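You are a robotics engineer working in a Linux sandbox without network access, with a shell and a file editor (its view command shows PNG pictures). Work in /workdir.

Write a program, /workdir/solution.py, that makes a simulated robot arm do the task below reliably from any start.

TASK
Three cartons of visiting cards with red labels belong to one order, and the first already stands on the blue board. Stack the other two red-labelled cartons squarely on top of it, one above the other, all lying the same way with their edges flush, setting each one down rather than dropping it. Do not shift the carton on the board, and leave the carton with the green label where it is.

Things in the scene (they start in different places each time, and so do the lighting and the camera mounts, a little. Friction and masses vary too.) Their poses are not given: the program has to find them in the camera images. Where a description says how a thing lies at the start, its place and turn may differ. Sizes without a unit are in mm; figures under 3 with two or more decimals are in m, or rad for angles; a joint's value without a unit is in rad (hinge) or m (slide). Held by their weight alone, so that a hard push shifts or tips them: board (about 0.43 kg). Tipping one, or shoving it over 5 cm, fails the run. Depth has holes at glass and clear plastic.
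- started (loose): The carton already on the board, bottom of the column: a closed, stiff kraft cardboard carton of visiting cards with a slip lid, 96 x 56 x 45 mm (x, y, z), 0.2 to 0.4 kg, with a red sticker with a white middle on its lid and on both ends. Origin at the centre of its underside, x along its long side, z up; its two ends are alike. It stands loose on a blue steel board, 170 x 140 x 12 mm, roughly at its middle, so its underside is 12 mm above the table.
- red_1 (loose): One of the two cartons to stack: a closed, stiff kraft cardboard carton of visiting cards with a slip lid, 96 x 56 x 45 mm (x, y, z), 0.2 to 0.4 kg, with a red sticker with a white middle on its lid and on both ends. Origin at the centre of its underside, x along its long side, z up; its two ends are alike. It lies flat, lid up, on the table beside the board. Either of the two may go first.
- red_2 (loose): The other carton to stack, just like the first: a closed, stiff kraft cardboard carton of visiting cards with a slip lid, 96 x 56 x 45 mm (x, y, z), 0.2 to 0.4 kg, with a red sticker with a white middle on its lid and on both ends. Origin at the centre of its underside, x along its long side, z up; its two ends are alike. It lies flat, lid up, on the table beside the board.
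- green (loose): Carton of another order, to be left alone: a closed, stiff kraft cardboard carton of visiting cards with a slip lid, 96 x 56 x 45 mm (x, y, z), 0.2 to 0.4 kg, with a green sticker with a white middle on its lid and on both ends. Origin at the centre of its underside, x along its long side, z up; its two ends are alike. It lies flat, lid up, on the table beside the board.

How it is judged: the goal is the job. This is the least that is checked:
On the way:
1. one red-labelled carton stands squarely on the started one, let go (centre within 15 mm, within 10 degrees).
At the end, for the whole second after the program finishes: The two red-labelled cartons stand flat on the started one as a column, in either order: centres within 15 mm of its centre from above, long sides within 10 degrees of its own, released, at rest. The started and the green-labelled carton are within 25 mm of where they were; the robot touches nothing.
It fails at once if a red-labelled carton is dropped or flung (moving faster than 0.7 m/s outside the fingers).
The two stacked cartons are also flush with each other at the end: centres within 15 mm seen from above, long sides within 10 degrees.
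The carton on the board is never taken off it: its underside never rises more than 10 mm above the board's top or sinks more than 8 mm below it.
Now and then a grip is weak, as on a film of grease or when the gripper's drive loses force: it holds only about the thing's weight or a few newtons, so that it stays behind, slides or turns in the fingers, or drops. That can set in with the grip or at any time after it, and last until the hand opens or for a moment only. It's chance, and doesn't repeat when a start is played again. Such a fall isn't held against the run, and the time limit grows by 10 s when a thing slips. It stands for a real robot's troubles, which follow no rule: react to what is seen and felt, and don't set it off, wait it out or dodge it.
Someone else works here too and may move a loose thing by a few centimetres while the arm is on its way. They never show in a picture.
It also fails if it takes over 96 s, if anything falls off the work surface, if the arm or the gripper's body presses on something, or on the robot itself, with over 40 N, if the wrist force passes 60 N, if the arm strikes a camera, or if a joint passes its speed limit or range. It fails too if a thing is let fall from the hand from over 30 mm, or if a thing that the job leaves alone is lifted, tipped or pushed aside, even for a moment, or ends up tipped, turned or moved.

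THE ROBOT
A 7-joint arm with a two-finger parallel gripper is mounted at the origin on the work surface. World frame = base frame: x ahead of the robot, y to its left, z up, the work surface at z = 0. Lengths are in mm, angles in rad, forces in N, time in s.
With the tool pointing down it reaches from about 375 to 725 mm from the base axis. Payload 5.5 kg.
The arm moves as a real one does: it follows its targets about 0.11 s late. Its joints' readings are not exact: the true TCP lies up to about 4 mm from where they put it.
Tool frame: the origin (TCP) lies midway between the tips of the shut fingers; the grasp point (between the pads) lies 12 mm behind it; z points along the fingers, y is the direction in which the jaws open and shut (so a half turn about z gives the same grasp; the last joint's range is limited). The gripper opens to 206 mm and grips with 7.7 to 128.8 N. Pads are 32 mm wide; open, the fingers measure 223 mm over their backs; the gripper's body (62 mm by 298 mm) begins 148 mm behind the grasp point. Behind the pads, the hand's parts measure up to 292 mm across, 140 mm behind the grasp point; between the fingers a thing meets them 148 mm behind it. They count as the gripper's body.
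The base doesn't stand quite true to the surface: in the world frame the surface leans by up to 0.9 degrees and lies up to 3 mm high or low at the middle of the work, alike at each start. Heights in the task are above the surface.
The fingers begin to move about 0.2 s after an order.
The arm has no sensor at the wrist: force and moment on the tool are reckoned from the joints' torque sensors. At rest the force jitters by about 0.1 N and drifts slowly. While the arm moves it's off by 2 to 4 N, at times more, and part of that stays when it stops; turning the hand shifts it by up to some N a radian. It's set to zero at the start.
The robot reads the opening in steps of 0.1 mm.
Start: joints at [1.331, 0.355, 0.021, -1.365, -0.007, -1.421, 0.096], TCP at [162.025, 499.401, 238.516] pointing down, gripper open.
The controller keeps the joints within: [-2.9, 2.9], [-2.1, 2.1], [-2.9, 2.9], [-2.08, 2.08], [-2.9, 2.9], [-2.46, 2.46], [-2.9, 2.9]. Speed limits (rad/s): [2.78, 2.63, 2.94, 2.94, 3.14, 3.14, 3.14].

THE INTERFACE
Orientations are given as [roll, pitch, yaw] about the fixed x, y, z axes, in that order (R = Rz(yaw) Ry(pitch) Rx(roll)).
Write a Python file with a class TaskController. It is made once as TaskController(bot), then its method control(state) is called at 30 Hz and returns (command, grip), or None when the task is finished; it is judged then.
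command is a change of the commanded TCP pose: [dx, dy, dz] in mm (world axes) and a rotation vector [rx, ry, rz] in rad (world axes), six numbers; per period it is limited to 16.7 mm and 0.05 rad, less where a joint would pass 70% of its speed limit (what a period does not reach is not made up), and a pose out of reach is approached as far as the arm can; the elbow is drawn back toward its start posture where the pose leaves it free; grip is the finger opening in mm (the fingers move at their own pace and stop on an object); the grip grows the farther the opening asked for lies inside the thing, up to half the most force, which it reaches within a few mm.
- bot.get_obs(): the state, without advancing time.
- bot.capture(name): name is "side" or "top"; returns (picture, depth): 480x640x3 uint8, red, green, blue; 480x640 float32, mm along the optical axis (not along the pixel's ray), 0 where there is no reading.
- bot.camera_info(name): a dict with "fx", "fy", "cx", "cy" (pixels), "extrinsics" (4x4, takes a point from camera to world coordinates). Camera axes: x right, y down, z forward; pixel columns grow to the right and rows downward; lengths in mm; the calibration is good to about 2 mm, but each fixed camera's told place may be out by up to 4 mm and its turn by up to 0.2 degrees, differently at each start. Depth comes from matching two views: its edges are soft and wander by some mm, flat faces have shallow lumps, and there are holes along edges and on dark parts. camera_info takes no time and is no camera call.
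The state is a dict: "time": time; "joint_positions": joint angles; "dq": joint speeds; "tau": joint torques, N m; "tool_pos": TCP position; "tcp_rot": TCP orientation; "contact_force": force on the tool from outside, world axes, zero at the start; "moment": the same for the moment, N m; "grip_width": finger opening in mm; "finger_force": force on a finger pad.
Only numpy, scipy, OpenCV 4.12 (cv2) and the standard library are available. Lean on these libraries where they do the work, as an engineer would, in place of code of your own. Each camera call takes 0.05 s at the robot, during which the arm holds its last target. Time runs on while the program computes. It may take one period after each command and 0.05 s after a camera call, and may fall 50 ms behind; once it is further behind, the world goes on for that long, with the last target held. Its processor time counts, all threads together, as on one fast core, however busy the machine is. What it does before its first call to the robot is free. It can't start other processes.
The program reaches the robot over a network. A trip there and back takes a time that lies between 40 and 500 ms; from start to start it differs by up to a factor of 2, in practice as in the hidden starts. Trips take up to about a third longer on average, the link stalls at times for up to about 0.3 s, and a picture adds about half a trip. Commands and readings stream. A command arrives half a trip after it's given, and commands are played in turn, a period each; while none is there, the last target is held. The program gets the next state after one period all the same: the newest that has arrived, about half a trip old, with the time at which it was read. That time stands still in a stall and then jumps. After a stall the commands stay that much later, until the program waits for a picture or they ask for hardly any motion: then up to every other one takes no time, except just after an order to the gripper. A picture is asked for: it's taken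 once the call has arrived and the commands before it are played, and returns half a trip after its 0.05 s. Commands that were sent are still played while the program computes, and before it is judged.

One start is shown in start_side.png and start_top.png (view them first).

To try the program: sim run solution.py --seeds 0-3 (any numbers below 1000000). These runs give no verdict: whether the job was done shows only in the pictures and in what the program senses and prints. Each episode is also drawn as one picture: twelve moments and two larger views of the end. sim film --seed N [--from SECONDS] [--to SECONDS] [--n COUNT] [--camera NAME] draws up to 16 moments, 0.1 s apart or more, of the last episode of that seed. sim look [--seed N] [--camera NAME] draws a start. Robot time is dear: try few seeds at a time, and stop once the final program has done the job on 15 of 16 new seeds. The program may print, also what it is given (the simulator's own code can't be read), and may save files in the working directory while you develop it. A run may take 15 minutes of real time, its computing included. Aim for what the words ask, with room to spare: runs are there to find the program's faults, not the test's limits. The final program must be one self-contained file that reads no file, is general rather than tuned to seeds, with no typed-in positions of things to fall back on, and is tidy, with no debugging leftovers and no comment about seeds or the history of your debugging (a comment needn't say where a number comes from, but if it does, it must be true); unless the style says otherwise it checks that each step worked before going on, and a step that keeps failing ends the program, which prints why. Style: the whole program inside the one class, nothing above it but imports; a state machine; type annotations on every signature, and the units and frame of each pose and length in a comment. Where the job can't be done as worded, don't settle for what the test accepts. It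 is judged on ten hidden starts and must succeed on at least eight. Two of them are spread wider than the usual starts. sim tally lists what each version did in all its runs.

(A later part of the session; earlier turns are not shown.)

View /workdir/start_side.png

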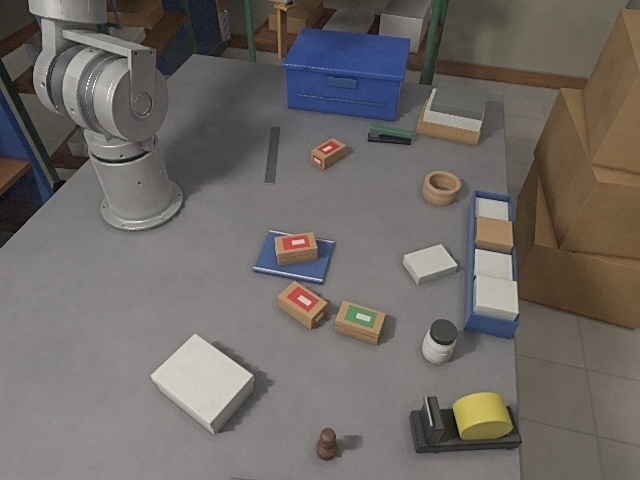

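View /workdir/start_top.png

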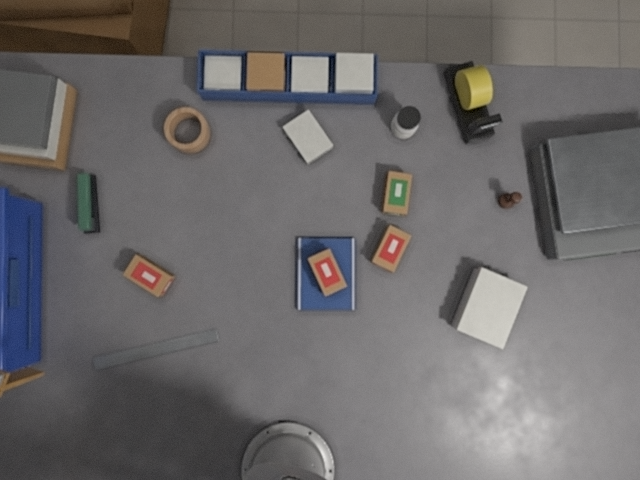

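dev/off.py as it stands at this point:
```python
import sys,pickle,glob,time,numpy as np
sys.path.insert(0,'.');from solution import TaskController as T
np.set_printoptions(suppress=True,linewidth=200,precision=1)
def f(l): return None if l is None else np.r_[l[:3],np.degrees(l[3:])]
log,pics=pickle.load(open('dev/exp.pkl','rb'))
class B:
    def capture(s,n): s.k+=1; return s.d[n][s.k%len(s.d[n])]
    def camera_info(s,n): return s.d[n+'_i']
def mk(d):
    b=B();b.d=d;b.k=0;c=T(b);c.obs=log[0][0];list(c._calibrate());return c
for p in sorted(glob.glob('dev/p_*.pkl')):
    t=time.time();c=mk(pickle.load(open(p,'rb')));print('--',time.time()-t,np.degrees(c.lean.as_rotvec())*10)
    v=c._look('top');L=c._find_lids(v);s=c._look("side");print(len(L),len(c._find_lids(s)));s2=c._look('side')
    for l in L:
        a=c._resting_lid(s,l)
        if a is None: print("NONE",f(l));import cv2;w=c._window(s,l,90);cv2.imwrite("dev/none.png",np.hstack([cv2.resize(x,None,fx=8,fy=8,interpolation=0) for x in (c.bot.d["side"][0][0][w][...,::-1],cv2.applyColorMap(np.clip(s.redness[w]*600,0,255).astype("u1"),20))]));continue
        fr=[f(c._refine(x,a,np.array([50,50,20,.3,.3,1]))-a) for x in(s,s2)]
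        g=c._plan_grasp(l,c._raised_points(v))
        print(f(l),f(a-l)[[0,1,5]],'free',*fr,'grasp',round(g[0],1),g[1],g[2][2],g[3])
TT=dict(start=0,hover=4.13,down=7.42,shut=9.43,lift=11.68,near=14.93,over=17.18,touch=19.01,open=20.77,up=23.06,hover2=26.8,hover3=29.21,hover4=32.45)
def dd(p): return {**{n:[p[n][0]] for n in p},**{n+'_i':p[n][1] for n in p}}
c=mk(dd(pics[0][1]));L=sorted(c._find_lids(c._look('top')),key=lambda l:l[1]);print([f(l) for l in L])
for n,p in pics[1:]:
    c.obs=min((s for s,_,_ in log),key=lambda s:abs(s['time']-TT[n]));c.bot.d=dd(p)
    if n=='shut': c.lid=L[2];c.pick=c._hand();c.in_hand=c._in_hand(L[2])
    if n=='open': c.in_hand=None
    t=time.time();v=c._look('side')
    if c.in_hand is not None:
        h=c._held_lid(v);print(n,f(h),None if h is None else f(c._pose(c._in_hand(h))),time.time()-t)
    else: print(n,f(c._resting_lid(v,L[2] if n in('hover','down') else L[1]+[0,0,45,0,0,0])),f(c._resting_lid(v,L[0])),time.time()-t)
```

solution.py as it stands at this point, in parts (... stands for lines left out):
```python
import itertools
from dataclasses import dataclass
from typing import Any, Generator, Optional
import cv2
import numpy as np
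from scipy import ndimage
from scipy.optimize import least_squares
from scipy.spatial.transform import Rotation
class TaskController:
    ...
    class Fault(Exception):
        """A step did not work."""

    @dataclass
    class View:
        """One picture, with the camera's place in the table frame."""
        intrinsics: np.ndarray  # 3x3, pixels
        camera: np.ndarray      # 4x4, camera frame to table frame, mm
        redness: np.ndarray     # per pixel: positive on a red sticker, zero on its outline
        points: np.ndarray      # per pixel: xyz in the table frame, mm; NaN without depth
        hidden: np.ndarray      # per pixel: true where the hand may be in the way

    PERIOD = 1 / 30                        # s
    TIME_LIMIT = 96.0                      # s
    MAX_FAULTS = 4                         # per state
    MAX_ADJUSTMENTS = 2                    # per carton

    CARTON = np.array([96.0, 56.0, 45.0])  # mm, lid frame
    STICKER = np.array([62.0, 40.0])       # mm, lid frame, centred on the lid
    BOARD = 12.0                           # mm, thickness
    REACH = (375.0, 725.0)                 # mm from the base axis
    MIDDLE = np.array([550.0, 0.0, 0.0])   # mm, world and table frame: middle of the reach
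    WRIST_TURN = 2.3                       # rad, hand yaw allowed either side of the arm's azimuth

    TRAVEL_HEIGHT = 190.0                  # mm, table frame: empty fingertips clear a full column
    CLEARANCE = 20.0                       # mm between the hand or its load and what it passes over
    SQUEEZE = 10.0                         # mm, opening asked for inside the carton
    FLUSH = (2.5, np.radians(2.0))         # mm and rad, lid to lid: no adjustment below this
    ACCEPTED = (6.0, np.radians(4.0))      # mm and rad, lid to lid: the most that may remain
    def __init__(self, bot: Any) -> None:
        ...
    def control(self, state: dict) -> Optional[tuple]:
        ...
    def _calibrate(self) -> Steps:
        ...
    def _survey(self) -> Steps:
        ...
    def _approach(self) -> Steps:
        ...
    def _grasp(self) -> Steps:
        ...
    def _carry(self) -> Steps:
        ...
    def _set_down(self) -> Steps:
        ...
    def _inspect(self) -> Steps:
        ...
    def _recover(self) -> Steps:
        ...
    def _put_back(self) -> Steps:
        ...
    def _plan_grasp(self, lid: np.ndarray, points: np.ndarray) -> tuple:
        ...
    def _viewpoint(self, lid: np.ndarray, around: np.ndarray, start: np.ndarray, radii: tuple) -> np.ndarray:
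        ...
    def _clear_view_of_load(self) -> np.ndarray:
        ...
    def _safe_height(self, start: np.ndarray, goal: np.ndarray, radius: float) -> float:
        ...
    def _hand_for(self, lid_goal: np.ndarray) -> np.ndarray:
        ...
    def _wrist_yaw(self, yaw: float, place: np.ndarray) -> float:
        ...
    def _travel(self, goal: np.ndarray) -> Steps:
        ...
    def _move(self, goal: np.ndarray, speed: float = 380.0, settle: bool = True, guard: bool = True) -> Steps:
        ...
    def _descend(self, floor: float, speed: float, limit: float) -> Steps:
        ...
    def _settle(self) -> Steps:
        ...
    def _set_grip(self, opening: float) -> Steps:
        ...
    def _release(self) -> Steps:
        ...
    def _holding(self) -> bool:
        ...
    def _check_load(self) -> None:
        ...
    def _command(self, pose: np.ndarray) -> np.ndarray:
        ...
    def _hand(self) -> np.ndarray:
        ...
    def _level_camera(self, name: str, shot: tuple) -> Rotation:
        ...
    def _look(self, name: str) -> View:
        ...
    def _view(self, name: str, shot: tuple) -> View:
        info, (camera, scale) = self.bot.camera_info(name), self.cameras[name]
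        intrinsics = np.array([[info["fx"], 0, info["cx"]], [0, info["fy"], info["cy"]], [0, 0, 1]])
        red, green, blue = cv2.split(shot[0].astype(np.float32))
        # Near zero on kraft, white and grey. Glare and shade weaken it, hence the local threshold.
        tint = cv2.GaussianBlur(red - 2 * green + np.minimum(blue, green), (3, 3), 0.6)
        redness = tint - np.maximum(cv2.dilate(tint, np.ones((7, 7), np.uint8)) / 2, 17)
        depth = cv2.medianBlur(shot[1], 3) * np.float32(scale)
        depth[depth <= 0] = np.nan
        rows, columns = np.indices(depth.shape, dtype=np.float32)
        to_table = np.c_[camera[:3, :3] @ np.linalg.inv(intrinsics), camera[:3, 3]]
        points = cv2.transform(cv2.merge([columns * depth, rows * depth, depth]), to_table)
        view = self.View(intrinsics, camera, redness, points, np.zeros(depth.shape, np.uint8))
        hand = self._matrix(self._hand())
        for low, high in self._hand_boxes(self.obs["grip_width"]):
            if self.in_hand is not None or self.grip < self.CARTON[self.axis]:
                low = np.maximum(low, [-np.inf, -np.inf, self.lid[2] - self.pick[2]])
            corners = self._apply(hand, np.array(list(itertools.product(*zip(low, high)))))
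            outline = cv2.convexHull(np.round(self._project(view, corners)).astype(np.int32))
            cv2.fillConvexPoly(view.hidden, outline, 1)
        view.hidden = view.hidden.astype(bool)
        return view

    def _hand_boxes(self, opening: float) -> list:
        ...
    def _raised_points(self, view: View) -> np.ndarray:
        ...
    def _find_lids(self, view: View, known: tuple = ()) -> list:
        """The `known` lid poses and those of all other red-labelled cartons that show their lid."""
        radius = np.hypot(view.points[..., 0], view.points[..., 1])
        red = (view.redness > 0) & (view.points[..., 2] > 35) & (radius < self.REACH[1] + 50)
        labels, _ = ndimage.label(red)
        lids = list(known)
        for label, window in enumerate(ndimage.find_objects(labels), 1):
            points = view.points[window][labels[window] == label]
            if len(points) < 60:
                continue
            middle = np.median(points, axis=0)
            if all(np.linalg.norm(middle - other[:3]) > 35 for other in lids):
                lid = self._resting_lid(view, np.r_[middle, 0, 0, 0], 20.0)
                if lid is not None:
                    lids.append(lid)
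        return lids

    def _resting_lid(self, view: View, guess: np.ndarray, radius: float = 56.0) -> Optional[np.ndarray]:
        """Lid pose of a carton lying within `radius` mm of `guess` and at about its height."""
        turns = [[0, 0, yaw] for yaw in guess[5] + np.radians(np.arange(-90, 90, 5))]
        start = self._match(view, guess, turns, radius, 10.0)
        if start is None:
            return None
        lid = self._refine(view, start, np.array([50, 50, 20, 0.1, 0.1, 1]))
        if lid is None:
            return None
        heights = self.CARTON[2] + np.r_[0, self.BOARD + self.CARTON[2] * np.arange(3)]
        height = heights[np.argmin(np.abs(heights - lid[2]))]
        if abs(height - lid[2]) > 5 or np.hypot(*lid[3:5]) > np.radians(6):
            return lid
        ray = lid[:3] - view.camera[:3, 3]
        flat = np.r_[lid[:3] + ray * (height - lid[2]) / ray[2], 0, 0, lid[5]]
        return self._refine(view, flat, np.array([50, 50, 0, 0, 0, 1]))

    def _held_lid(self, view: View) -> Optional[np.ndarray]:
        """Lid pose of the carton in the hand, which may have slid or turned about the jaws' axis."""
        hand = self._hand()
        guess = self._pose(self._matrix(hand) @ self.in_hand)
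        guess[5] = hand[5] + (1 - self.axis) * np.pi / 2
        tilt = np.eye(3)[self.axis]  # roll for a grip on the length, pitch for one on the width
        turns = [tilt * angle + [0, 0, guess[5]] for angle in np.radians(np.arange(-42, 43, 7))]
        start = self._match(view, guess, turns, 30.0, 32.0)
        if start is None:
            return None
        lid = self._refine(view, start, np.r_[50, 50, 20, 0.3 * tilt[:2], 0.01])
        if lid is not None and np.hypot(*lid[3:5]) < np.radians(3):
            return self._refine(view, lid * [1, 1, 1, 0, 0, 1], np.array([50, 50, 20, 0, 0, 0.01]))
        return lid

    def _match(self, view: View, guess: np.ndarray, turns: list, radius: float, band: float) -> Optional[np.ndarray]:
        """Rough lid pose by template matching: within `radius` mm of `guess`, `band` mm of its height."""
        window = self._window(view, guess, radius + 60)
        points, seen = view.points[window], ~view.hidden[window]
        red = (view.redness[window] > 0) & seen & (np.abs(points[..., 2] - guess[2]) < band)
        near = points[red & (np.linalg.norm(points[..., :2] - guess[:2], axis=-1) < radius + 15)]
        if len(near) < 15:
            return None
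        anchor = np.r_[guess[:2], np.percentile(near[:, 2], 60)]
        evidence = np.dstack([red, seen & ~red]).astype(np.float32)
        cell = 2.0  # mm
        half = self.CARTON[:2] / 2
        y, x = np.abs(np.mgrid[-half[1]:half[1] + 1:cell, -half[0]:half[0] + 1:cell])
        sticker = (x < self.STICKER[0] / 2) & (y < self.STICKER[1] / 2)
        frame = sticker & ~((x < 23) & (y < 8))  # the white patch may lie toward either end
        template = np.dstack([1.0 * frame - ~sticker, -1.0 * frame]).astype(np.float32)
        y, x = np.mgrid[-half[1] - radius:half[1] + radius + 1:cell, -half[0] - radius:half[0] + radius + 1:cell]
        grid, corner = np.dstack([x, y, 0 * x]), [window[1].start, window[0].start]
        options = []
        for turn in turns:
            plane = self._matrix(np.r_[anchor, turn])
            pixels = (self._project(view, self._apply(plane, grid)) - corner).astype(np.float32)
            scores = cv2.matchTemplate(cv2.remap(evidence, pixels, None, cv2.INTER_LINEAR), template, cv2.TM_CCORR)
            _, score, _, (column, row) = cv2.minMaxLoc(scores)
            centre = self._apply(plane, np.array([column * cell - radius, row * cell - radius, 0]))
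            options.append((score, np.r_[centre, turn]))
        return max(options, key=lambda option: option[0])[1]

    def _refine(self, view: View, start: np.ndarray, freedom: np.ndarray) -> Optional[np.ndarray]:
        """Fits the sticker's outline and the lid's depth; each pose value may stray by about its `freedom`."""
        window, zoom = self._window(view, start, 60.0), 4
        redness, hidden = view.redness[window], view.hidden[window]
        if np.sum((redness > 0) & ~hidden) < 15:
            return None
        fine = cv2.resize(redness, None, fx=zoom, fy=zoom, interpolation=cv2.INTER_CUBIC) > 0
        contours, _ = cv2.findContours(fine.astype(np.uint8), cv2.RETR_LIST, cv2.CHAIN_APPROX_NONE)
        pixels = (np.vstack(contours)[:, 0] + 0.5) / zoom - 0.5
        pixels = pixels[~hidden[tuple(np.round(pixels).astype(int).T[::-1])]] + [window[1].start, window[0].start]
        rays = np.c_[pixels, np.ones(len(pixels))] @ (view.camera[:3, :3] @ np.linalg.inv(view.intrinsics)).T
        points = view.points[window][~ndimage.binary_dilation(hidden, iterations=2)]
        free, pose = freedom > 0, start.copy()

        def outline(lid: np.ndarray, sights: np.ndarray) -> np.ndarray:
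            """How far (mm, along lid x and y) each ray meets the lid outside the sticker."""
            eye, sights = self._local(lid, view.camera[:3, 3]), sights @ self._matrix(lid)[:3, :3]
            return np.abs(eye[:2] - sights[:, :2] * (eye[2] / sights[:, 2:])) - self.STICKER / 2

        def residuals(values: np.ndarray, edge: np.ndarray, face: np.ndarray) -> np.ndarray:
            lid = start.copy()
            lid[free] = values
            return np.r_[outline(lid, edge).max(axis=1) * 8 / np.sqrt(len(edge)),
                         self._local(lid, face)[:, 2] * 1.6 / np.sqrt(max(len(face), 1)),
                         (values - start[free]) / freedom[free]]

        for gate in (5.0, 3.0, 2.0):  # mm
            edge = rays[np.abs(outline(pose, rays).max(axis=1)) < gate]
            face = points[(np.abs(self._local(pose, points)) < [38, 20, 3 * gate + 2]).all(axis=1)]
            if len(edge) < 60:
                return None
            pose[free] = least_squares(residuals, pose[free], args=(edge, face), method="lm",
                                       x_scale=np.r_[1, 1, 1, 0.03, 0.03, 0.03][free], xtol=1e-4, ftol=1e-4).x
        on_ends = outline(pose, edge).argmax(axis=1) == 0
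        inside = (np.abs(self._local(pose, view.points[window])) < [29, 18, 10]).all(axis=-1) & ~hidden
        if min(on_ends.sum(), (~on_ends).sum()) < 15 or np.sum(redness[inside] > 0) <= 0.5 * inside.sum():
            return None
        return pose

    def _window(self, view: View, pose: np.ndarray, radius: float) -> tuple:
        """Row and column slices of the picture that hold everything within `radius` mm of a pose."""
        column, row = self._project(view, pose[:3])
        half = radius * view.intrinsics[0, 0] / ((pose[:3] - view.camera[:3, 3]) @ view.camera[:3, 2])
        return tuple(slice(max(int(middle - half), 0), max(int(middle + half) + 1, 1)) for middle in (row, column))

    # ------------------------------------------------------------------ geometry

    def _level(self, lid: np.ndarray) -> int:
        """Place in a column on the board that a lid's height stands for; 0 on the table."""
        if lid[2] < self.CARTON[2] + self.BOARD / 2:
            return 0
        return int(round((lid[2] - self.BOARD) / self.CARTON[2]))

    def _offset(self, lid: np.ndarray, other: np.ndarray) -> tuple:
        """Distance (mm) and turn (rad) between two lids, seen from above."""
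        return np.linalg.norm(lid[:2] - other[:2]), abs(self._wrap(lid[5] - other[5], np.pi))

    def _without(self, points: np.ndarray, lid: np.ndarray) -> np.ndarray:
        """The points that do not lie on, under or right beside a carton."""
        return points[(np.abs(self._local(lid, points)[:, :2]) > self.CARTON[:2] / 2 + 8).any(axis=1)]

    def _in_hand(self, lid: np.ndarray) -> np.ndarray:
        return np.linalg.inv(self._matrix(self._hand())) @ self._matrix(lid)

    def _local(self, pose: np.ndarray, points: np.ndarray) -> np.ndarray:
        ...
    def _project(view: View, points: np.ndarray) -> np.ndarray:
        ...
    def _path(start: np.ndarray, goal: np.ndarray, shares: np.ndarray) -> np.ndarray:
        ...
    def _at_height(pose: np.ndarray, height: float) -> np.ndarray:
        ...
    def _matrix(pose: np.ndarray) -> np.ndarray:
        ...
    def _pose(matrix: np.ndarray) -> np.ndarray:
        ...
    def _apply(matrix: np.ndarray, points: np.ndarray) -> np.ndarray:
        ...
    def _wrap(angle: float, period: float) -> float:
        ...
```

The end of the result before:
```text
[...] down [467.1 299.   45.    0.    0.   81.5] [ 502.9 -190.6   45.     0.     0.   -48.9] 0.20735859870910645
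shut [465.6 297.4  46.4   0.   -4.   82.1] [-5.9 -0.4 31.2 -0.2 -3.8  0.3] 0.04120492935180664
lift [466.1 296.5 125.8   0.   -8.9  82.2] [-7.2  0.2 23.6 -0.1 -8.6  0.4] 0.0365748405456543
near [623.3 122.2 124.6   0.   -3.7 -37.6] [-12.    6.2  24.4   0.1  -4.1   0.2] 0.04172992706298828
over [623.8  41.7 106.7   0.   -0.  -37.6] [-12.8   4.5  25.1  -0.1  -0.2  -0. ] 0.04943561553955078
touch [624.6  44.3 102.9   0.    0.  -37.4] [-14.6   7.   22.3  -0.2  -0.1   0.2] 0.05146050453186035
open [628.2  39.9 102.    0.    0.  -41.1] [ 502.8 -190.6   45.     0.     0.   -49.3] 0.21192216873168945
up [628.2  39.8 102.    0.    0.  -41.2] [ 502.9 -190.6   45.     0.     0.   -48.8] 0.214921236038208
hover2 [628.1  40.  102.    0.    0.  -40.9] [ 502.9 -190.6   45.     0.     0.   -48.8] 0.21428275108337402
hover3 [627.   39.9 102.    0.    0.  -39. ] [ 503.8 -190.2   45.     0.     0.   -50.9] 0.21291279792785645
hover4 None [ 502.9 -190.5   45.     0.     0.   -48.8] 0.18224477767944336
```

```bash
cd /workdir; cat > dev/cal.py <<'E'
import sys,pickle,glob,time,numpy as np,cv2
from scipy.optimize import least_squares
sys.path.insert(0,'.');from solution import TaskController as T
np.set_printoptions(suppress=True,linewidth=200,precision=2)
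log,pics=pickle.load(open('dev/exp.pkl','rb'))
class B:
    def capture(s,n): return s.d[n][0]
    def camera_info(s,n): return s.d[n+'_i']
A={'top':[],'side':[]}
for p in sorted(glob.glob('dev/p_*.pkl')):
    b=B();b.d=pickle.load(open(p,'rb'));c=T(b);c.obs=log[0][0];list(c._calibrate())
    for n in A:
        v=c._look(n);R,G,Bl=cv2.split(b.d[n][0][0].astype('f4'));tint=R-2*G+np.minimum(G,Bl)
        for l in sorted(c._find_lids(v),key=lambda l:l[1]):
            l[3:5]=0;w=c._window(v,l,60);r,k=np.mgrid[w];rays=np.dstack([k,r,1+0*k])@(v.camera[:3,:3]@np.linalg.inv(v.intrinsics)).T
            def xy(l):
                e=c._local(l,v.camera[:3,3]);s=rays@c._matrix(l)[:3,:3];return e[:2]-s[...,:2]*(e[2]/s[...,2:])
            q=xy(l);use=(abs(q)<[42,25]).all(-1)
            def res(x):
                m=l.copy();m[[0,1,5]]=x[:3];q=xy(m);px=np.hypot(*np.gradient(q,axis=(0,1)))
                box=lambda o,s:np.clip((s/2-abs(q-o))/px+.5,0,1).prod(-1)
                M=cv2.GaussianBlur(box(0,x[3:5])-box([x[7],0],x[5:7]),(0,0),x[8])[use]
                D=np.c_[M,M*q[use,0],M*q[use,1],1+0*M];return D@np.linalg.lstsq(D,tint[w][use],rcond=None)[0]-tint[w][use]
            o=least_squares(res,np.r_[l[[0,1,5]],62,40,32,14,0.1,1.3]);x=o.x
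            print(n,x[:2],np.degrees(x[2]).round(2),x[3:],o.fun.std().round(1));A[n].append(abs(x[3:]))
for n in A: print(n,np.median(A[n],0))
E
OMP_NUM_THREADS=1 python3 dev/cal.py
```

```text
top [ 587.12 -229.84] -81.54 [61.42 39.33 31.96 15.58  6.    1.97] 0.8
top [604.5  -85.48] -89.99 [61.01 39.45 31.88 15.86  6.23  1.96] 1.5
top [486.49 279.36] -66.11 [61.49 39.28 32.36 15.82  5.88  1.96] 0.9
side [ 587.26 -229.15] -81.69 [61.62 39.57 30.89 13.8   6.03  1.82] 1.0
side [604.58 -85.55] -90.18 [60.79 39.25 31.85 14.87  5.9   1.87] 1.2
side [487.8  277.55] -66.18 [59.27 38.2  33.99 16.51  5.69  1.92] 0.8
top [ 400.29 -422.9 ] -65.42 [61.33 39.3  31.99 15.99  6.41  1.97] 1.0
top [ 547.33 -276.8 ] 74.08 [61.25 39.09 32.21 16.16  5.99  1.94] 1.1
top [497.57  12.16] -27.64 [60.47 38.83 32.56 16.53  6.03  1.93] 1.7
side [ 400.72 -423.17] -65.35 [62.31 39.87 31.08 14.69  6.02  1.87] 1.3
side [ 547.31 -276.9 ] 74.19 [62.26 40.04 31.5  14.61  6.3   1.79] 1.2
side [497.34  12.47] -27.56 [62.02 40.85 30.11 16.33  5.54  1.76] 1.3
top [ 441.27 -156.2 ] -69.72 [61.   39.1  31.88 15.23 -6.11  1.94] 0.9
top [ 610.94 -136.52] 49.57 [60.72 38.9  32.06 16.01  6.03  1.97] 0.9
top [549.68 100.7 ] -53.47 [60.67 39.15 31.99 16.19 -5.9   1.97] 1.5
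side [ 441.93 -156.12] -69.73 [61.5  39.43 31.06 14.18 -6.1   1.81] 1.0
side [ 611.35 -135.64] 49.74 [62.95 41.07 30.57 15.1   5.57  1.84] 0.8
side [549.62 100.42] -53.31 [61.3  40.22 30.5  14.75 -6.06  1.74] 0.9
top [ 503.5  -191.02] -48.93 [61.35 39.65 31.77 15.78 -6.11  1.94] 1.1
top [630.37  28.52] -39.34 [60.76 39.28 32.26 16.13 -6.04  1.94] 1.4
top [467.17 299.87] 81.08 [61.32 39.24 31.35 15.26 -5.93  1.93] 1.1
side [ 503.18 -191.  ] -49.08 [62.04 40.22 31.28 14.35 -6.2   1.81] 1.0
side [630.3   28.57] -39.46 [61.17 39.94 31.69 15.49 -5.87  1.8 ] 1.1
side [467.59 299.53] 81.38 [60.65 38.93 32.01 14.67 -5.75  1.8 ] 1.0
top [ 421.84 -117.58] 50.67 [60.92 39.16 31.24 13.65  5.95  2.04] 1.1
top [506.91  92.37] 39.11 [60.47 38.81 31.24 14.1  -5.9   2.05] 1.5
top [550.15 298.97] -39.68 [60.78 39.26 31.87 14.08 -5.96  2.09] 1.1
side [ 423.55 -116.66] 51.56 [64.63 42.65 28.36 10.07  3.96  1.93] 2.2
side [506.71  92.12] 38.8 [61.91 40.38 28.74 12.84 -5.66  1.88] 1.2
side [549.65 298.6 ] -39.09 [60.48 38.68 33.21 14.6  -6.56  1.89] 1.3
top [ 500.79 -353.35] -38.54 [61.49 39.54 32.21 15.49 -5.94  1.97] 0.8
top [599.29  72.97] 11.84 [60.77 39.42 32.14 15.71  6.07  1.96] 1.3
top [559.35 241.99] -19.37 [61.66 39.61 31.7  15.16 -5.81  1.99] 0.9
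side [ 503.39 -351.58] -38.4 [61.47 39.45 31.1  14.42 -5.94  1.85] 0.9
side [598.96  73.41] 12.17 [61.3  39.26 30.39 16.36  5.55  1.83] 1.2
side [558.37 241.17] -18.84 [61.06 39.08 30.38 15.9  -6.08  1.9 ] 0.8
top [61.01 39.27 31.97 15.74  5.99  1.97]
side [61.49 39.72 31.07 14.68  5.92  1.83]
```

```bash
cd /workdir; python3 - <<'E'
s=open('solution.py').read()
def rep(a,b):
    global s
    assert s.count(a)==1,(a,s.count(a)); s=s.replace(a,b)
i=s.index("    def _refine(");j=s.index("    def _window(")
s=s[:i]+'''    def _refine(self, view: View, start: np.ndarray, freedom: np.ndarray) -> Optional[np.ndarray]:
        """Fits a blurred sticker to the picture and a plane to the depth, or gives None if it fits badly.

        Each value of the lid pose may stray from `start` by about its `freedom` (mm, rad; 0 fixes it).
        """
        window = self._window(view, start, 55.0)
        tint, points, hidden = view.tint[window], view.points[window], view.hidden[window]
        if min(tint.shape) < 10:
            return None
        rows, columns = np.mgrid[window[0].start:, window[1].start:][0:0] if False else np.indices(tint.shape)
        pixels = np.dstack([columns + window[1].start, rows + window[0].start, np.ones(tint.shape)])
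        rays = pixels @ (view.camera[:3, :3] @ np.linalg.inv(view.intrinsics)).T
        uncovered = ~ndimage.binary_erosion(hidden, iterations=2, border_value=1)
        clear = ~ndimage.binary_dilation(hidden)
        free = freedom > 0

        def on_lid(lid: np.ndarray) -> np.ndarray:
            """Where each pixel's ray meets the lid's plane, mm, lid frame."""
            axes = self._matrix(lid)[:3, :3]
            eye, sights = (view.camera[:3, 3] - lid[:3]) @ axes, rays @ axes
            return eye[:2] - sights[..., :2] * (eye[2] / sights[..., 2:])

        spots = on_lid(start)
        pixel_size = np.hypot(*np.gradient(spots, axis=(0, 1)))  # mm along lid x and y
        used = (np.abs(spots) < [42, 25]).all(axis=-1) & clear
        inside = (np.abs(spots) < self.STICKER / 2).all(axis=-1)
        if np.sum(inside & clear) < max(0.2 * inside.sum(), 25):
            return None
        face = points[(np.abs(self._local(start, points)) < [38, 20, 14]).all(axis=-1) & clear]
        x, y = spots[used].T / 40

        def misfit(lid: np.ndarray, patch: float) -> np.ndarray:
            """Model less picture, with the sticker's strength free to vary linearly across it."""
            spots = on_lid(lid)
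            outer, white = (np.clip((size / 2 - np.abs(spots - [shift, 0])) / pixel_size + 0.5, 0, 1).prod(axis=-1)
                            for size, shift in ((self.STICKER, 0.0), (self.PATCH, patch)))
            model = cv2.GaussianBlur((outer - white) * uncovered, (0, 0), self.COLOUR_BLUR)[used]
            design = np.c_[model, model * x, model * y, np.ones(len(model))]
            return design @ np.linalg.lstsq(design, tint[used], rcond=None)[0] - tint[used]

        def residuals(values: np.ndarray, patch: float) -> np.ndarray:
            lid = start.copy()
            lid[free] += values * scale
            return np.r_[misfit(lid, patch) / 8,
                         self._local(lid, face)[:, 2] * 1.6 / np.sqrt(max(len(face), 1)),
                         values * scale / freedom[free]]

        scale = np.array([1, 1, 1, 0.02, 0.02, 0.02])[free]  # mm and rad per unit of the solver
        fits = {patch: least_squares(residuals, np.zeros(free.sum()), args=(patch,), method="lm",
                                     xtol=1e-2, ftol=1e-3, max_nfev=60)
                for patch in (-self.PATCH_SHIFT, self.PATCH_SHIFT)}
        patch = min(fits, key=lambda shift: fits[shift].cost)
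        lid = start.copy()
        lid[free] += fits[patch].x * scale
        contrast = np.median(tint[inside & used]) - np.median(tint[~inside & used])
        if contrast < 8 or misfit(lid, patch).std() > 0.4 * tint[used].std():
            return None
        return lid

'''.replace("np.mgrid[window[0].start:, window[1].start:][0:0] if False else ","")+s[j:]
rep("""    STICKER = np.array([62.0, 40.0])       # mm, lid frame, centred on the lid
""","""    STICKER = np.array([61.3, 39.5])       # mm, lid frame, centred on the lid
    PATCH = np.array([31.5, 15.2])         # mm, lid frame, the sticker's white middle
    PATCH_SHIFT = 6.0                      # mm from the lid's centre, toward either end
    COLOUR_BLUR = 1.9                      # pixels, sigma of the cameras' colour blur
""")
rep("""        redness: np.ndarray     # per pixel: positive on a red sticker, zero on its outline
""","""        tint: np.ndarray        # per pixel: high on red; near zero on kraft, white and grey
        red: np.ndarray         # per pixel: true on a red sticker
""")
rep("""        # Near zero on kraft, white and grey. Glare and shade weaken it, hence the local threshold.
        tint = cv2.GaussianBlur(red - 2 * green + np.minimum(blue, green), (3, 3), 0.6)
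        redness = tint - np.maximum(cv2.dilate(tint, np.ones((7, 7), np.uint8)) / 2, 17)
""","""        tint = red - 2 * green + np.minimum(blue, green)
        # Glare and shade weaken the tint, so the threshold follows its local peak.
        is_red = tint > np.maximum(cv2.dilate(tint, np.ones((7, 7), np.uint8)) / 2, 18)
""")
rep("camera, redness, points","camera, tint, is_red, points")
rep("(view.redness > 0)","view.red")
rep("(view.redness[window] > 0)","view.red[window]")
open('solution.py','w').write(s)
E
sed -i 's/s.redness\[w\]\*600/s.tint[w]*2.5/' dev/off.py
sed 's/        if contrast < 8/        Q.append(misfit(lid, patch).std()\/tint[used].std())\n&/; s/^import cv2/import cv2\nQ=[]/' solution.py > dev/solq.py; sed 's/from solution import TaskController as T/from solq import TaskController as T,Q/' dev/off.py > dev/offq.py; echo 'print((np.array(Q)*100).round())' >> dev/offq.py
OMP_NUM_THREADS=1 python3 dev/offq.py
```

```text
-- 0.8891148567199707 [-4.  -2.3 -0. ]
3 3
[604.6 -85.5  57.    0.    0.  -90. ] [-0.1  0.  -0.3] free [ 0.1 -1.3  1.4  0.6 -0.5  0. ] [ 0.1 -1.6  1.6  0.2 -0.5  0. ] grasp 30.7 1 28.0 96.0
[ 587.2 -229.8   45.     0.     0.   -81.5] [-0.   0.7 -0.1] free [ 0.  -0.3  0.4 -0.1 -0.3 -0. ] [-0.   0.2 -0.3 -0.  -0.3 -0.1] grasp 30.5 1 16.0 92.0
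[486.5 279.4  45.    0.    0.  -66.1] [ 1.1 -1.9 -0.2] free [-0.1  0.7 -0.5 -0.2 -0.  -0. ] [ 0.  -0.3  0.2  0.3 -0.3 -0. ] grasp 30.7 1 16.0 96.0
-- 0.864269495010376 [-1.8 -1.8  0. ]
3 3
[ 547.4 -276.8   45.     0.     0.    74.1] [-0.  -0.1 -0. ] free [ 0.1 -0.5  0.7  0.6 -0.6 -0.3] [ 0.2 -0.6  0.8  0.5 -0.7 -0.2] grasp 29.2 0 16.0 136.0
[497.7  12.1  57.    0.    0.  -27.8] [-0.5  0.2  0.2] free [-0.1  0.5 -0.4  1.6  0.7  0.5] [-0.2  1.3 -1.3  1.7  1.   1. ] grasp 29.3 0 28.0 136.0
[ 400.4 -423.1   45.     0.     0.   -65.5] [ 0.3 -0.   0.1] free [-0.   0.  -0.1 -0.6  0.8 -0. ] [ 0.1 -0.1  0.2 -0.8  0.7 -0.1] grasp 29.3 0 16.0 136.0
-- 0.7355749607086182 [-2.  -4.2  0. ]
3 3
[ 611.1 -136.5   45.     0.     0.    49.5] [0.1 0.7 0. ] free [ 0.1 -0.1  0.3  1.7 -1.1 -0.5] [-0.   0.2 -0.3  1.4 -1.5 -1. ] grasp 30.0 1 16.0 96.0
[549.7 100.7  57.    0.    0.  -53.5] [-0.  -0.5  0.4] free [ 0.2 -1.6  1.4  0.3 -0.2 -0.1] [ 0.4 -2.7  2.4  0.2 -0.4 -0.4] grasp 30.0 1 28.0 96.0
[ 441.3 -156.1   45.     0.     0.   -69.8] [ 0.7 -0.   0.1] free [ 0.1 -0.3  0.3  0.3 -0.2  0. ] [ 0.3 -0.9  1.2 -0.4 -0.2 -0.1] grasp 30.0 1 16.0 96.0
-- 0.8499586582183838 [-1.5 -1.2 -0. ]
3 3
[630.4  28.5  57.    0.    0.  -39.4] [ 0. -0.  0.] free [ 0.1 -0.9  0.8  1.   0.1  0. ] [ 0.  -0.2  0.1  0.9  0.1  0. ] grasp 29.1 0 28.0 136.0
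[ 503.5 -191.1   45.     0.     0.   -49. ] [-0.4  0.2 -0.1] free [-0.3  0.9 -1.2  0.4  0.3  0.1] [-0.2  0.8 -0.9  0.4  0.3  0.2] grasp 28.7 1 16.0 96.0
[467.2 299.7  45.    0.    0.   81.1] [ 0.3 -0.2  0.2] free [-0.1  0.3 -0.2 -0.1  0.1  0. ] [-0.2  0.8 -0.5  0.1 -0.   0.1] grasp 28.8 1 16.0 96.0
-- 0.729867696762085 [-1.8 -2.3 -0. ]
3 3
[550.1 299.1  45.    0.    0.  -39.8] [-0.6 -0.1  0.7] free [ 0.3 -2.9  1.9 -0.7 -0.9 -0.9] [ 0.2 -2.   1.4 -0.8 -0.7 -1. ] grasp 29.9 0 16.0 136.0
[507.   92.5  56.3  -8.2   4.7  39.3] [-0.1 -0.  -0.5] free [ 0.4 -1.3  1.3 -1.2  1.9  1.8] [ 0.5 -1.7  1.6 -1.1  2.   1.8] grasp 29.9 0 27.32820525132953 136.0
[ 421.8 -117.7   43.8    8.6   -3.4   50.8] [1.1 0.2 0.9] free [-0.5  1.3 -1.6 -0.2  0.4  0. ] [-0.3  0.7 -0.9 -0.1  1.3  0.6] grasp 29.5 0 14.751375090867406 128.0
-- 0.6521282196044922 [-2.1 -2.   0. ]
3 3
[599.2  73.2  57.    0.    0.   11.9] [-0.1  0.  -0. ] free [-0.1  1.  -0.8  0.4  0.   0. ] [-0.2  2.  -1.7  0.5  0.   0.1] grasp 30.3 0 28.0 132.0
[559.2 242.2  45.    0.    0.  -19.4] [-0.7 -1.   0.3] free [ 0.2 -2.   1.4 -0.5  0.3  0.3] [ 0.2 -2.3  1.8 -0.3  0.2  0.1] grasp 30.7 0 16.0 136.0
[ 500.6 -353.1   45.     0.     0.   -38.6] [3.1 1.4 0.1] free [-0.2  0.5 -0.9 -1.1  0.1 -0. ] [-0.   0.1 -0.1 -1.2  0.1  0. ] grasp 30.7 0 16.0 136.0
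[array([ 503.5, -191. ,   45. ,    0. ,    0. ,  -49. ]), array([630.4,  28.6,  57. ,   0. ,   0. , -39.4]), array([467.2, 299.9,  45. ,   0. ,   0. ,  81.1])]
hover [467.6 299.6  45.    0.    0.   79.5] [ 503.2 -190.9   45.     0.     0.   -49.1] 0.2933363914489746
down [467.6 299.3  45.    0.    0.   80.3] [ 503.2 -191.    45.     0.     0.   -49. ] 0.2855873107910156
shut [466.7 298.7  45.8   0.   -0.   81.4] [-4.5 -1.3 30.6 -0.2  0.1 -0.4] 0.09975361824035645
lift [466.6 297.6 125.6   0.   -7.7  81.4] [-6.  -0.2 23.4 -0.1 -7.5 -0.4] 0.0729360580444336
near [622.6 120.8 124.4   0.   -5.1 -37.7] [-11.7   4.7  24.1   0.1  -5.5   0. ] 0.09262299537658691
over [624.6  41.7 103.8   0.   -6.6 -37.7] [-12.2   5.   22.2  -0.1  -6.8  -0.1] 0.1022799015045166
touch [624.   43.6 103.2   0.   -0.  -37.6] [-14.7   6.1  22.6  -0.2  -0.1   0. ] 0.10599493980407715
open [627.5  39.2 102.    0.    0.  -37.7] [ 503.2 -191.    45.     0.     0.   -49.3] 0.34575843811035156
up [627.5  39.2 102.    0.    0.  -37.4] [ 503.1 -191.    45.     0.     0.   -49.2] 0.3563501834869385
hover2 [627.4  39.  102.    0.    0.  -37.5] [ 503.1 -190.9   45.     0.     0.   -48.9] 0.37422871589660645
hover3 [627.4  39.3 102.    0.    0.  -37.5] None 0.2623121738433838
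hover4 None [ 503.2 -190.9   45.     0.     0.   -48.7] 0.258375883102417
[ 7.  6.  4.  4.  5.  5.  5.  5.  5.  5. 43.  6.  6.  6.  6.  4.  4.  4.  5.  5.  5.  5.  5. 43.  6.  6.  5.  5.  5.  5.  6.  6.  6.  6.  5.  5.  5.  5.  5.  5.  7.  7.  5.  5. 11. 14.  6.  7.  6.
  6.  5.  5.  7.  7.  5.  5. 11. 13.  6.  7.  6.  7.  6.  7.  6.  6. 11. 13. 11. 11.  6.  7.  6.  6.  4.  4.  7.  6.  4.  4.  6.  7.  5.  5.  8. 10.  4.  4.  7.  6.  4.  4.  6.  7.  5.  5.  7. 10.
  7. 10.  7.  8.  7.  7.  7.  6.  5.  5.  5.  5.  6.  6.  5.  5.  4.  4.  5.  5.  5.  6.  5.  5.  6.  6.  5.  5.  4.  4.  5.  5.  5.  7.  5.  5.  5.  7.  6.  6.  5.  5.  5.  4.  5.  5.  5.  5.  8.
  9.  8.  7.  8.  9.  7. 10. 22. 22.  7.  9.  8.  8.  8.  9.  7. 10. 21. 21.  8.  9.  8.  8.  8. 10.  8.  7. 21. 21. 21. 22.  5.  5.  4.  4.  3.  4.  4.  4.  7.  7.  4.  4.  5.  5.  4.  4.  3.  4.
  4.  4.  8.  8.  4.  4.  8.  8.  8.  8.  4.  4.  4.  4.  4.  4.  3.  4.  6.  6.  5.  5.  4.  4.  5.  5.  6.  7.  5.  5.  6.  6.  5.  5.  4.  4. 11. 13.  4.  4.  6.  8.  5.  5. 14. 17. 20.  3.  3.
  2.  3.  4.  5.  5.  6.  4.  4.  5.  6.  3.  3.  5.  5.  7.  7.  5.  5.]
```

```bash
cd /workdir; python3 - <<'E'
s=open('solution.py').read()
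def rep(a,b):
    global s
    assert s.count(a)==1,(a,s.count(a)); s=s.replace(a,b)
i=s.index("        lid = self._refine(view, start, np.array([50, 50, 20, 0.1");j=s.index("    def _held_lid(")
s=s[:i]+'''        heights = self.CARTON[2] + np.r_[0, self.BOARD + self.CARTON[2] * np.arange(3)]
        height = heights[np.argmin(np.abs(heights - start[2]))]
        if abs(height - start[2]) < 6:
            ray = start[:3] - view.camera[:3, 3]
            flat = np.r_[start[:3] + ray * (height - start[2]) / ray[2], start[3:]]
            lid = self._refine(view, flat, np.array([50, 50, 0, 0, 0, 1]))
            if lid is not None:
                return lid
        lid = self._refine(view, start, np.array([50, 50, 20, 0.1, 0.1, 1]))
        return lid if lid is not None and np.hypot(*lid[3:5]) < np.radians(35) else None

'''+s[j:]
rep("""        if contrast < 8 or misfit(lid, patch).std() > 0.4 * tint[used].std():
""","""        off_plane = np.median(np.abs(self._local(lid, face)[:, 2])) if len(face) else np.inf
        if contrast < 8 or off_plane > 6 or misfit(lid, patch).std() > 0.35 * tint[used].std():
""")
rep("np.hypot(*lid[3:5]) < np.radians(3):","np.hypot(*lid[3:5]) < np.radians(2.5):")
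open('solution.py','w').write(s)
E
cat > dev/wrap.txt <<'E'

import pickle,os,time as _t
_Base=TaskController
np.set_printoptions(suppress=True,linewidth=200,precision=1)
def _f(l): return None if l is None else np.r_[l[:3],np.degrees(l[3:])]
class TaskController(_Base):
    def __init__(s,bot):
        super().__init__(bot); s._log=[]; s._last=None; s._views=[]; s._weak=False
    def control(s,st):
        r=super().control(st)
        s._log.append((st,s.cmd.copy(),s.grip,s.state))
        w=s.in_hand is not None and st['finger_force']<40
        if w!=s._weak: print(f"   {st['time']:.2f} weak={w} {st['finger_force']:.1f}N w={st['grip_width']:.1f} z={st['tool_pos'][2]:.0f}"); s._weak=w
        if s.state!=s._last:
            s._last=s.state
            x={'approach':lambda:_f(s.lid),'grasp':lambda:(_f(s.lid),s.axis,s.grip),'set_down':lambda:(_f(s.column[-1]),'inhand',_f(s._pose(s.in_hand))),'inspect':lambda:(_f(s._hand()-s.cmd),'dz',round(s._dz,1),'Fmax',round(max(l[0]['contact_force'][2] for l in s._log[-60:]),1))}.get(s.state,lambda:'')()
            print(f" {st['time']:.1f} {s.state}",*x if isinstance(x,tuple) else [x])
        if r is None:
            print('col',[_f(l) for l in s.column])
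            k='%d_%d'%tuple(s.column[0][:2]) if s.column else 'x'
            print('key',k); pickle.dump((s._log,s._views,s.cameras,s.lean),open(f'/workdir/dev/r_{k}.pkl','wb'))
        return r
    def _descend(s,floor,a,b):
        r=yield from super()._descend(floor,a,b); s._dz=s._hand()[2]-floor-7; return r
    def _view(s,name,shot):
        s._views.append((name,shot,s.obs,s.state,s.bot.camera_info(name),s.in_hand,s.lid,s.pick,s.axis,s.grip,list(s.column))); return super()._view(name,shot)
E
cat > dev/run.sh <<'E'
cd /workdir; cat solution.py dev/wrap.txt > dev/dbg.py; sim run dev/dbg.py --seeds $1
E
bash dev/run.sh 0-3
```

```text
seed 0: stopped at 96.01 s: out of time (96.01 s, 2.27 s of it while the program computed)
  peaks (forces smoothed over 0.04 s; joint_speed as a share of its limit): {'wrist_N': 50.7, 'joint_speed': 0.24}
  printed:
     0.0 calibrate 
     0.0 approach [ 547.3 -276.8   45.     0.     0.    74. ]
     7.0 grasp [ 547.5 -276.8   45.     0.     0.    74.9] 0 136.0
     12.0 carry 
     15.3 set_down [497.3  12.1  57.    0.    0.  -27.6] inhand [-2.4 -4.1 31.8 -0.1  0.  89. ]
     21.1 inspect [ 0.2  0.3 -0.5 -0.  -0.1 -0. ] dz 1.1 Fmax 55.4
    Carton 2 is 3.3 mm and 3.9 degrees from the one below.
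     22.6 grasp [499.   15.  102.    0.    0.  -23.7] 0 136.0
     27.7 set_down [497.3  12.1  57.    0.    0.  -27.6] inhand [  0.6  -3.7  29.3  -0.   -0.1 -93.9]
     31.0 inspect [ 0.   0.4  0.  -0.  -0.1  0. ] dz -0.1 Fmax 40.4
    Carton 2 is 0.3 mm and 1.6 degrees from the one below.
     33.1 survey 
     37.6 approach [ 400.4 -423.1   45.     0.     0.   -65.4]
     44.9 grasp [ 400.7 -423.1   45.     0.     0.   -65.4] 0 136.0
     50.1 carry 
     54.6 set_down [497.4  12.4 102.    0.    0.  -26.7] inhand [ 1.  -3.1 30.  -0.   0.  90. ]
     60.4 inspect [-0.9  0.2 -0.7  0.1 -0.  -0. ] dz -0.4 Fmax 30.3
    Carton 3 is 0.6 mm and 3.3 degrees from the one below.
     62.2 grasp [497.4  11.9 147.    0.    0.  -23.5] 0 136.0
     67.0 set_down [497.4  12.4 102.    0.    0.  -26.7] inhand [  1.6  -3.5  29.1  -0.   -0.  -94. ]
     69.8 inspect [-0.2  0.2  0.   0.  -0.  -0. ] dz -0.4 Fmax 22.4
    Carton 3 is 0.8 mm and 2.8 degrees from the one below.
     71.8 grasp [496.7  12.  147.    0.    0.  -23.9] 0 136.0
     76.4 set_down [497.4  12.4 102.    0.    0.  -26.7] inhand [  1.   -3.6  29.4  -0.   -0.1 -91.9]
     79.3 inspect [-0.   0.6  0.   0.  -0.1 -0. ] dz -0.1 Fmax 30.2
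    Carton 3 is 1.2 mm and 5.2 degrees from the one below.
    81.4 s, inspect: the carton does not stand flush
     81.4 recover 
     82.3 survey 
     85.9 approach [497.4  12.8 147.    0.    0.  -25.4]
     90.8 grasp [497.3  12.9 147.    0.    0.  -25.2] 0 136.0
     95.5 set_down [497.4  12.4 102.    0.    0.  -26.7] inhand [  1.2  -3.4  30.    0.   -0.1 -91.6]
seed 1: ran (64.21 s, 1.75 s of it while the program computed)
  peaks (forces smoothed over 0.04 s; joint_speed as a share of its limit): {'wrist_N': 47.78, 'joint_speed': 0.46}
  printed:
     0.0 calibrate 
     0.0 approach [467.3 299.8  45.    0.    0.   81.1]
     4.9 grasp [467.4 300.   45.    0.    0.   81.9] 0 136.0
     10.1 carry 
     13.1 set_down [630.3  28.4  57.    0.    0.  -39.3] inhand [ 5.   2.4 29.4  0.  -0.1 90.7]
     18.7 inspect [-0.1  0.4 -0.3  0.  -0.1 -0. ] dz -0.0 Fmax 32.0
    Carton 2 is 1.6 mm and 0.1 degrees from the one below.
     20.4 survey 
     25.4 approach [ 503.6 -191.1   45.     0.     0.   -48.9]
     31.5 grasp [ 503.  -190.7   45.     0.     0.   -49.3] 0 136.0
     36.7 carry 
     39.3 set_down [630.6  26.4 102.    0.    0.  -39.6] inhand [-2.8 -1.5 30.8  0.1  0.1 89.9]
     45.1 inspect [ 0.1  0.5 -0.2 -0.  -0.1  0. ] dz 0.7 Fmax 30.6
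    Carton 3 is 5.0 mm and 0.3 degrees from the one below.
     46.6 grasp [631.3  31.4 147.    0.    0.  -39.2] 0 136.0
     51.9 set_down [630.6  26.4 102.    0.    0.  -39.6] inhand [  0.4   1.1  29.2  -0.   -0.1 -89.7]
     55.3 inspect [ 0.3 -0.1 -0.1 -0.  -0.1 -0.1] dz -0.1 Fmax 47.0
    Carton 3 is 0.6 mm and 0.3 degrees from the one below.
     57.1 survey 
    The column of three cartons stands.
     61.9 done 
    col [array([630.3,  28.4,  57. ,   0. ,   0. , -39.3]), array([630.6,  26.4, 102. ,   0. ,   0. , -39.6]), array([630.8,  25.7, 147. ,   0. ,   0. , -39.5])]
    key 630_28
seed 2: ran (76.13 s, 1.93 s of it while the program computed)
  peaks (forces smoothed over 0.04 s; joint_speed as a share of its limit): {'wrist_N': 49.15, 'joint_speed': 0.42}; upsets: ['red_1 was moved 19 mm at 8.3 s']
  printed:
     0.0 calibrate 
     0.0 approach [ 611.  -136.5   45.     0.     0.    49.6]
     7.3 grasp [ 610.8 -135.8   45.     0.     0.    48.8] 1 96.0
     12.3 carry 
     15.7 set_down [549.6 100.4  57.    0.    0.  -53. ] inhand [-12.2  -7.2  30.4  -0.1   0.1  -0.5]
     21.9 inspect [-0.8  0.  -0.9  0.1 -0.1 -0. ] dz 0.7 Fmax 49.5
    Carton 2 is 2.3 mm and 1.3 degrees from the one below.
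     23.0 survey 
     27.0 approach [ 457.9 -165.2   45.     0.     0.   -69.7]
     33.0 grasp [ 458.6 -165.1   45.     0.     0.   -70. ] 1 96.0
     38.4 carry 
     41.1 set_down [548.5 102.7 102.    0.    0.  -53. ] inhand [ 4.2  3.5 29.4  0.   0.   0.1]
     47.1 inspect [-0.   0.1 -0.4  0.  -0.1 -0. ] dz -0.1 Fmax 48.5
    Carton 3 is 5.0 mm and 4.6 degrees from the one below.
     49.2 grasp [550.1 107.4 147.    0.    0.  -48.5] 1 96.0
     54.1 set_down [548.5 102.7 102.    0.    0.  -53. ] inhand [-1.6  7.8 29.4  0.1  0.  -1.2]
     57.6 inspect [ 1.3  1.1 -0.4  0.2 -0.1 -0. ] dz 0.1 Fmax 28.7
    Carton 3 is 1.4 mm and 3.1 degrees from the one below.
     59.4 grasp [549.  101.3 147.    0.    0.  -50. ] 1 96.0
     64.4 set_down [548.5 102.7 102.    0.    0.  -53. ] inhand [-2.1  7.2 29.4  0.1  0.  -1.4]
     67.5 inspect [ 0.8  1.1 -0.2  0.1 -0.1  0. ] dz -0.1 Fmax 25.1
    Carton 3 is 1.7 mm and 3.4 degrees from the one below.
     69.5 survey 
    The column of three cartons stands.
     73.8 done 
    col [array([549.6, 100.4,  57. ,   0. ,   0. , -53. ]), array([548.5, 102.7, 102. ,   0. ,   0. , -53. ]), array([548.8, 102.5, 147. ,   0. ,   0. , -52.9])]
    key 549_100
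seed 3: stopped at 19.42 s: the force at the wrist passed 60 N (19.42 s, 1.09 s of it while the program computed)
  peaks (forces smoothed over 0.04 s; joint_speed as a share of its limit): {'wrist_N': 60.63, 'joint_speed': 0.42}; upsets: ['red_1 was moved 25 mm at 2.7 s']
  printed:
     0.0 calibrate 
     0.0 approach [486.5 279.5  45.    0.    0.  -66.2]
     6.3 grasp [475.4 297.4  45.    0.    0.  -66.4] 1 96.0
     10.5 carry 
     13.3 set_down [604.5 -85.5  57.    0.    0.  -90.1] inhand [ 5.1 -5.3 20.6 -0.1  0.1  0.2]
seed 0 drawn, picture: /workdir/pics/film_11_0.png
seed 1 drawn, picture: /workdir/pics/film_11_1.png
seed 2 drawn, picture: /workdir/pics/film_11_2.png
seed 3 drawn, picture: /workdir/pics/film_11_3.png
4 run
```

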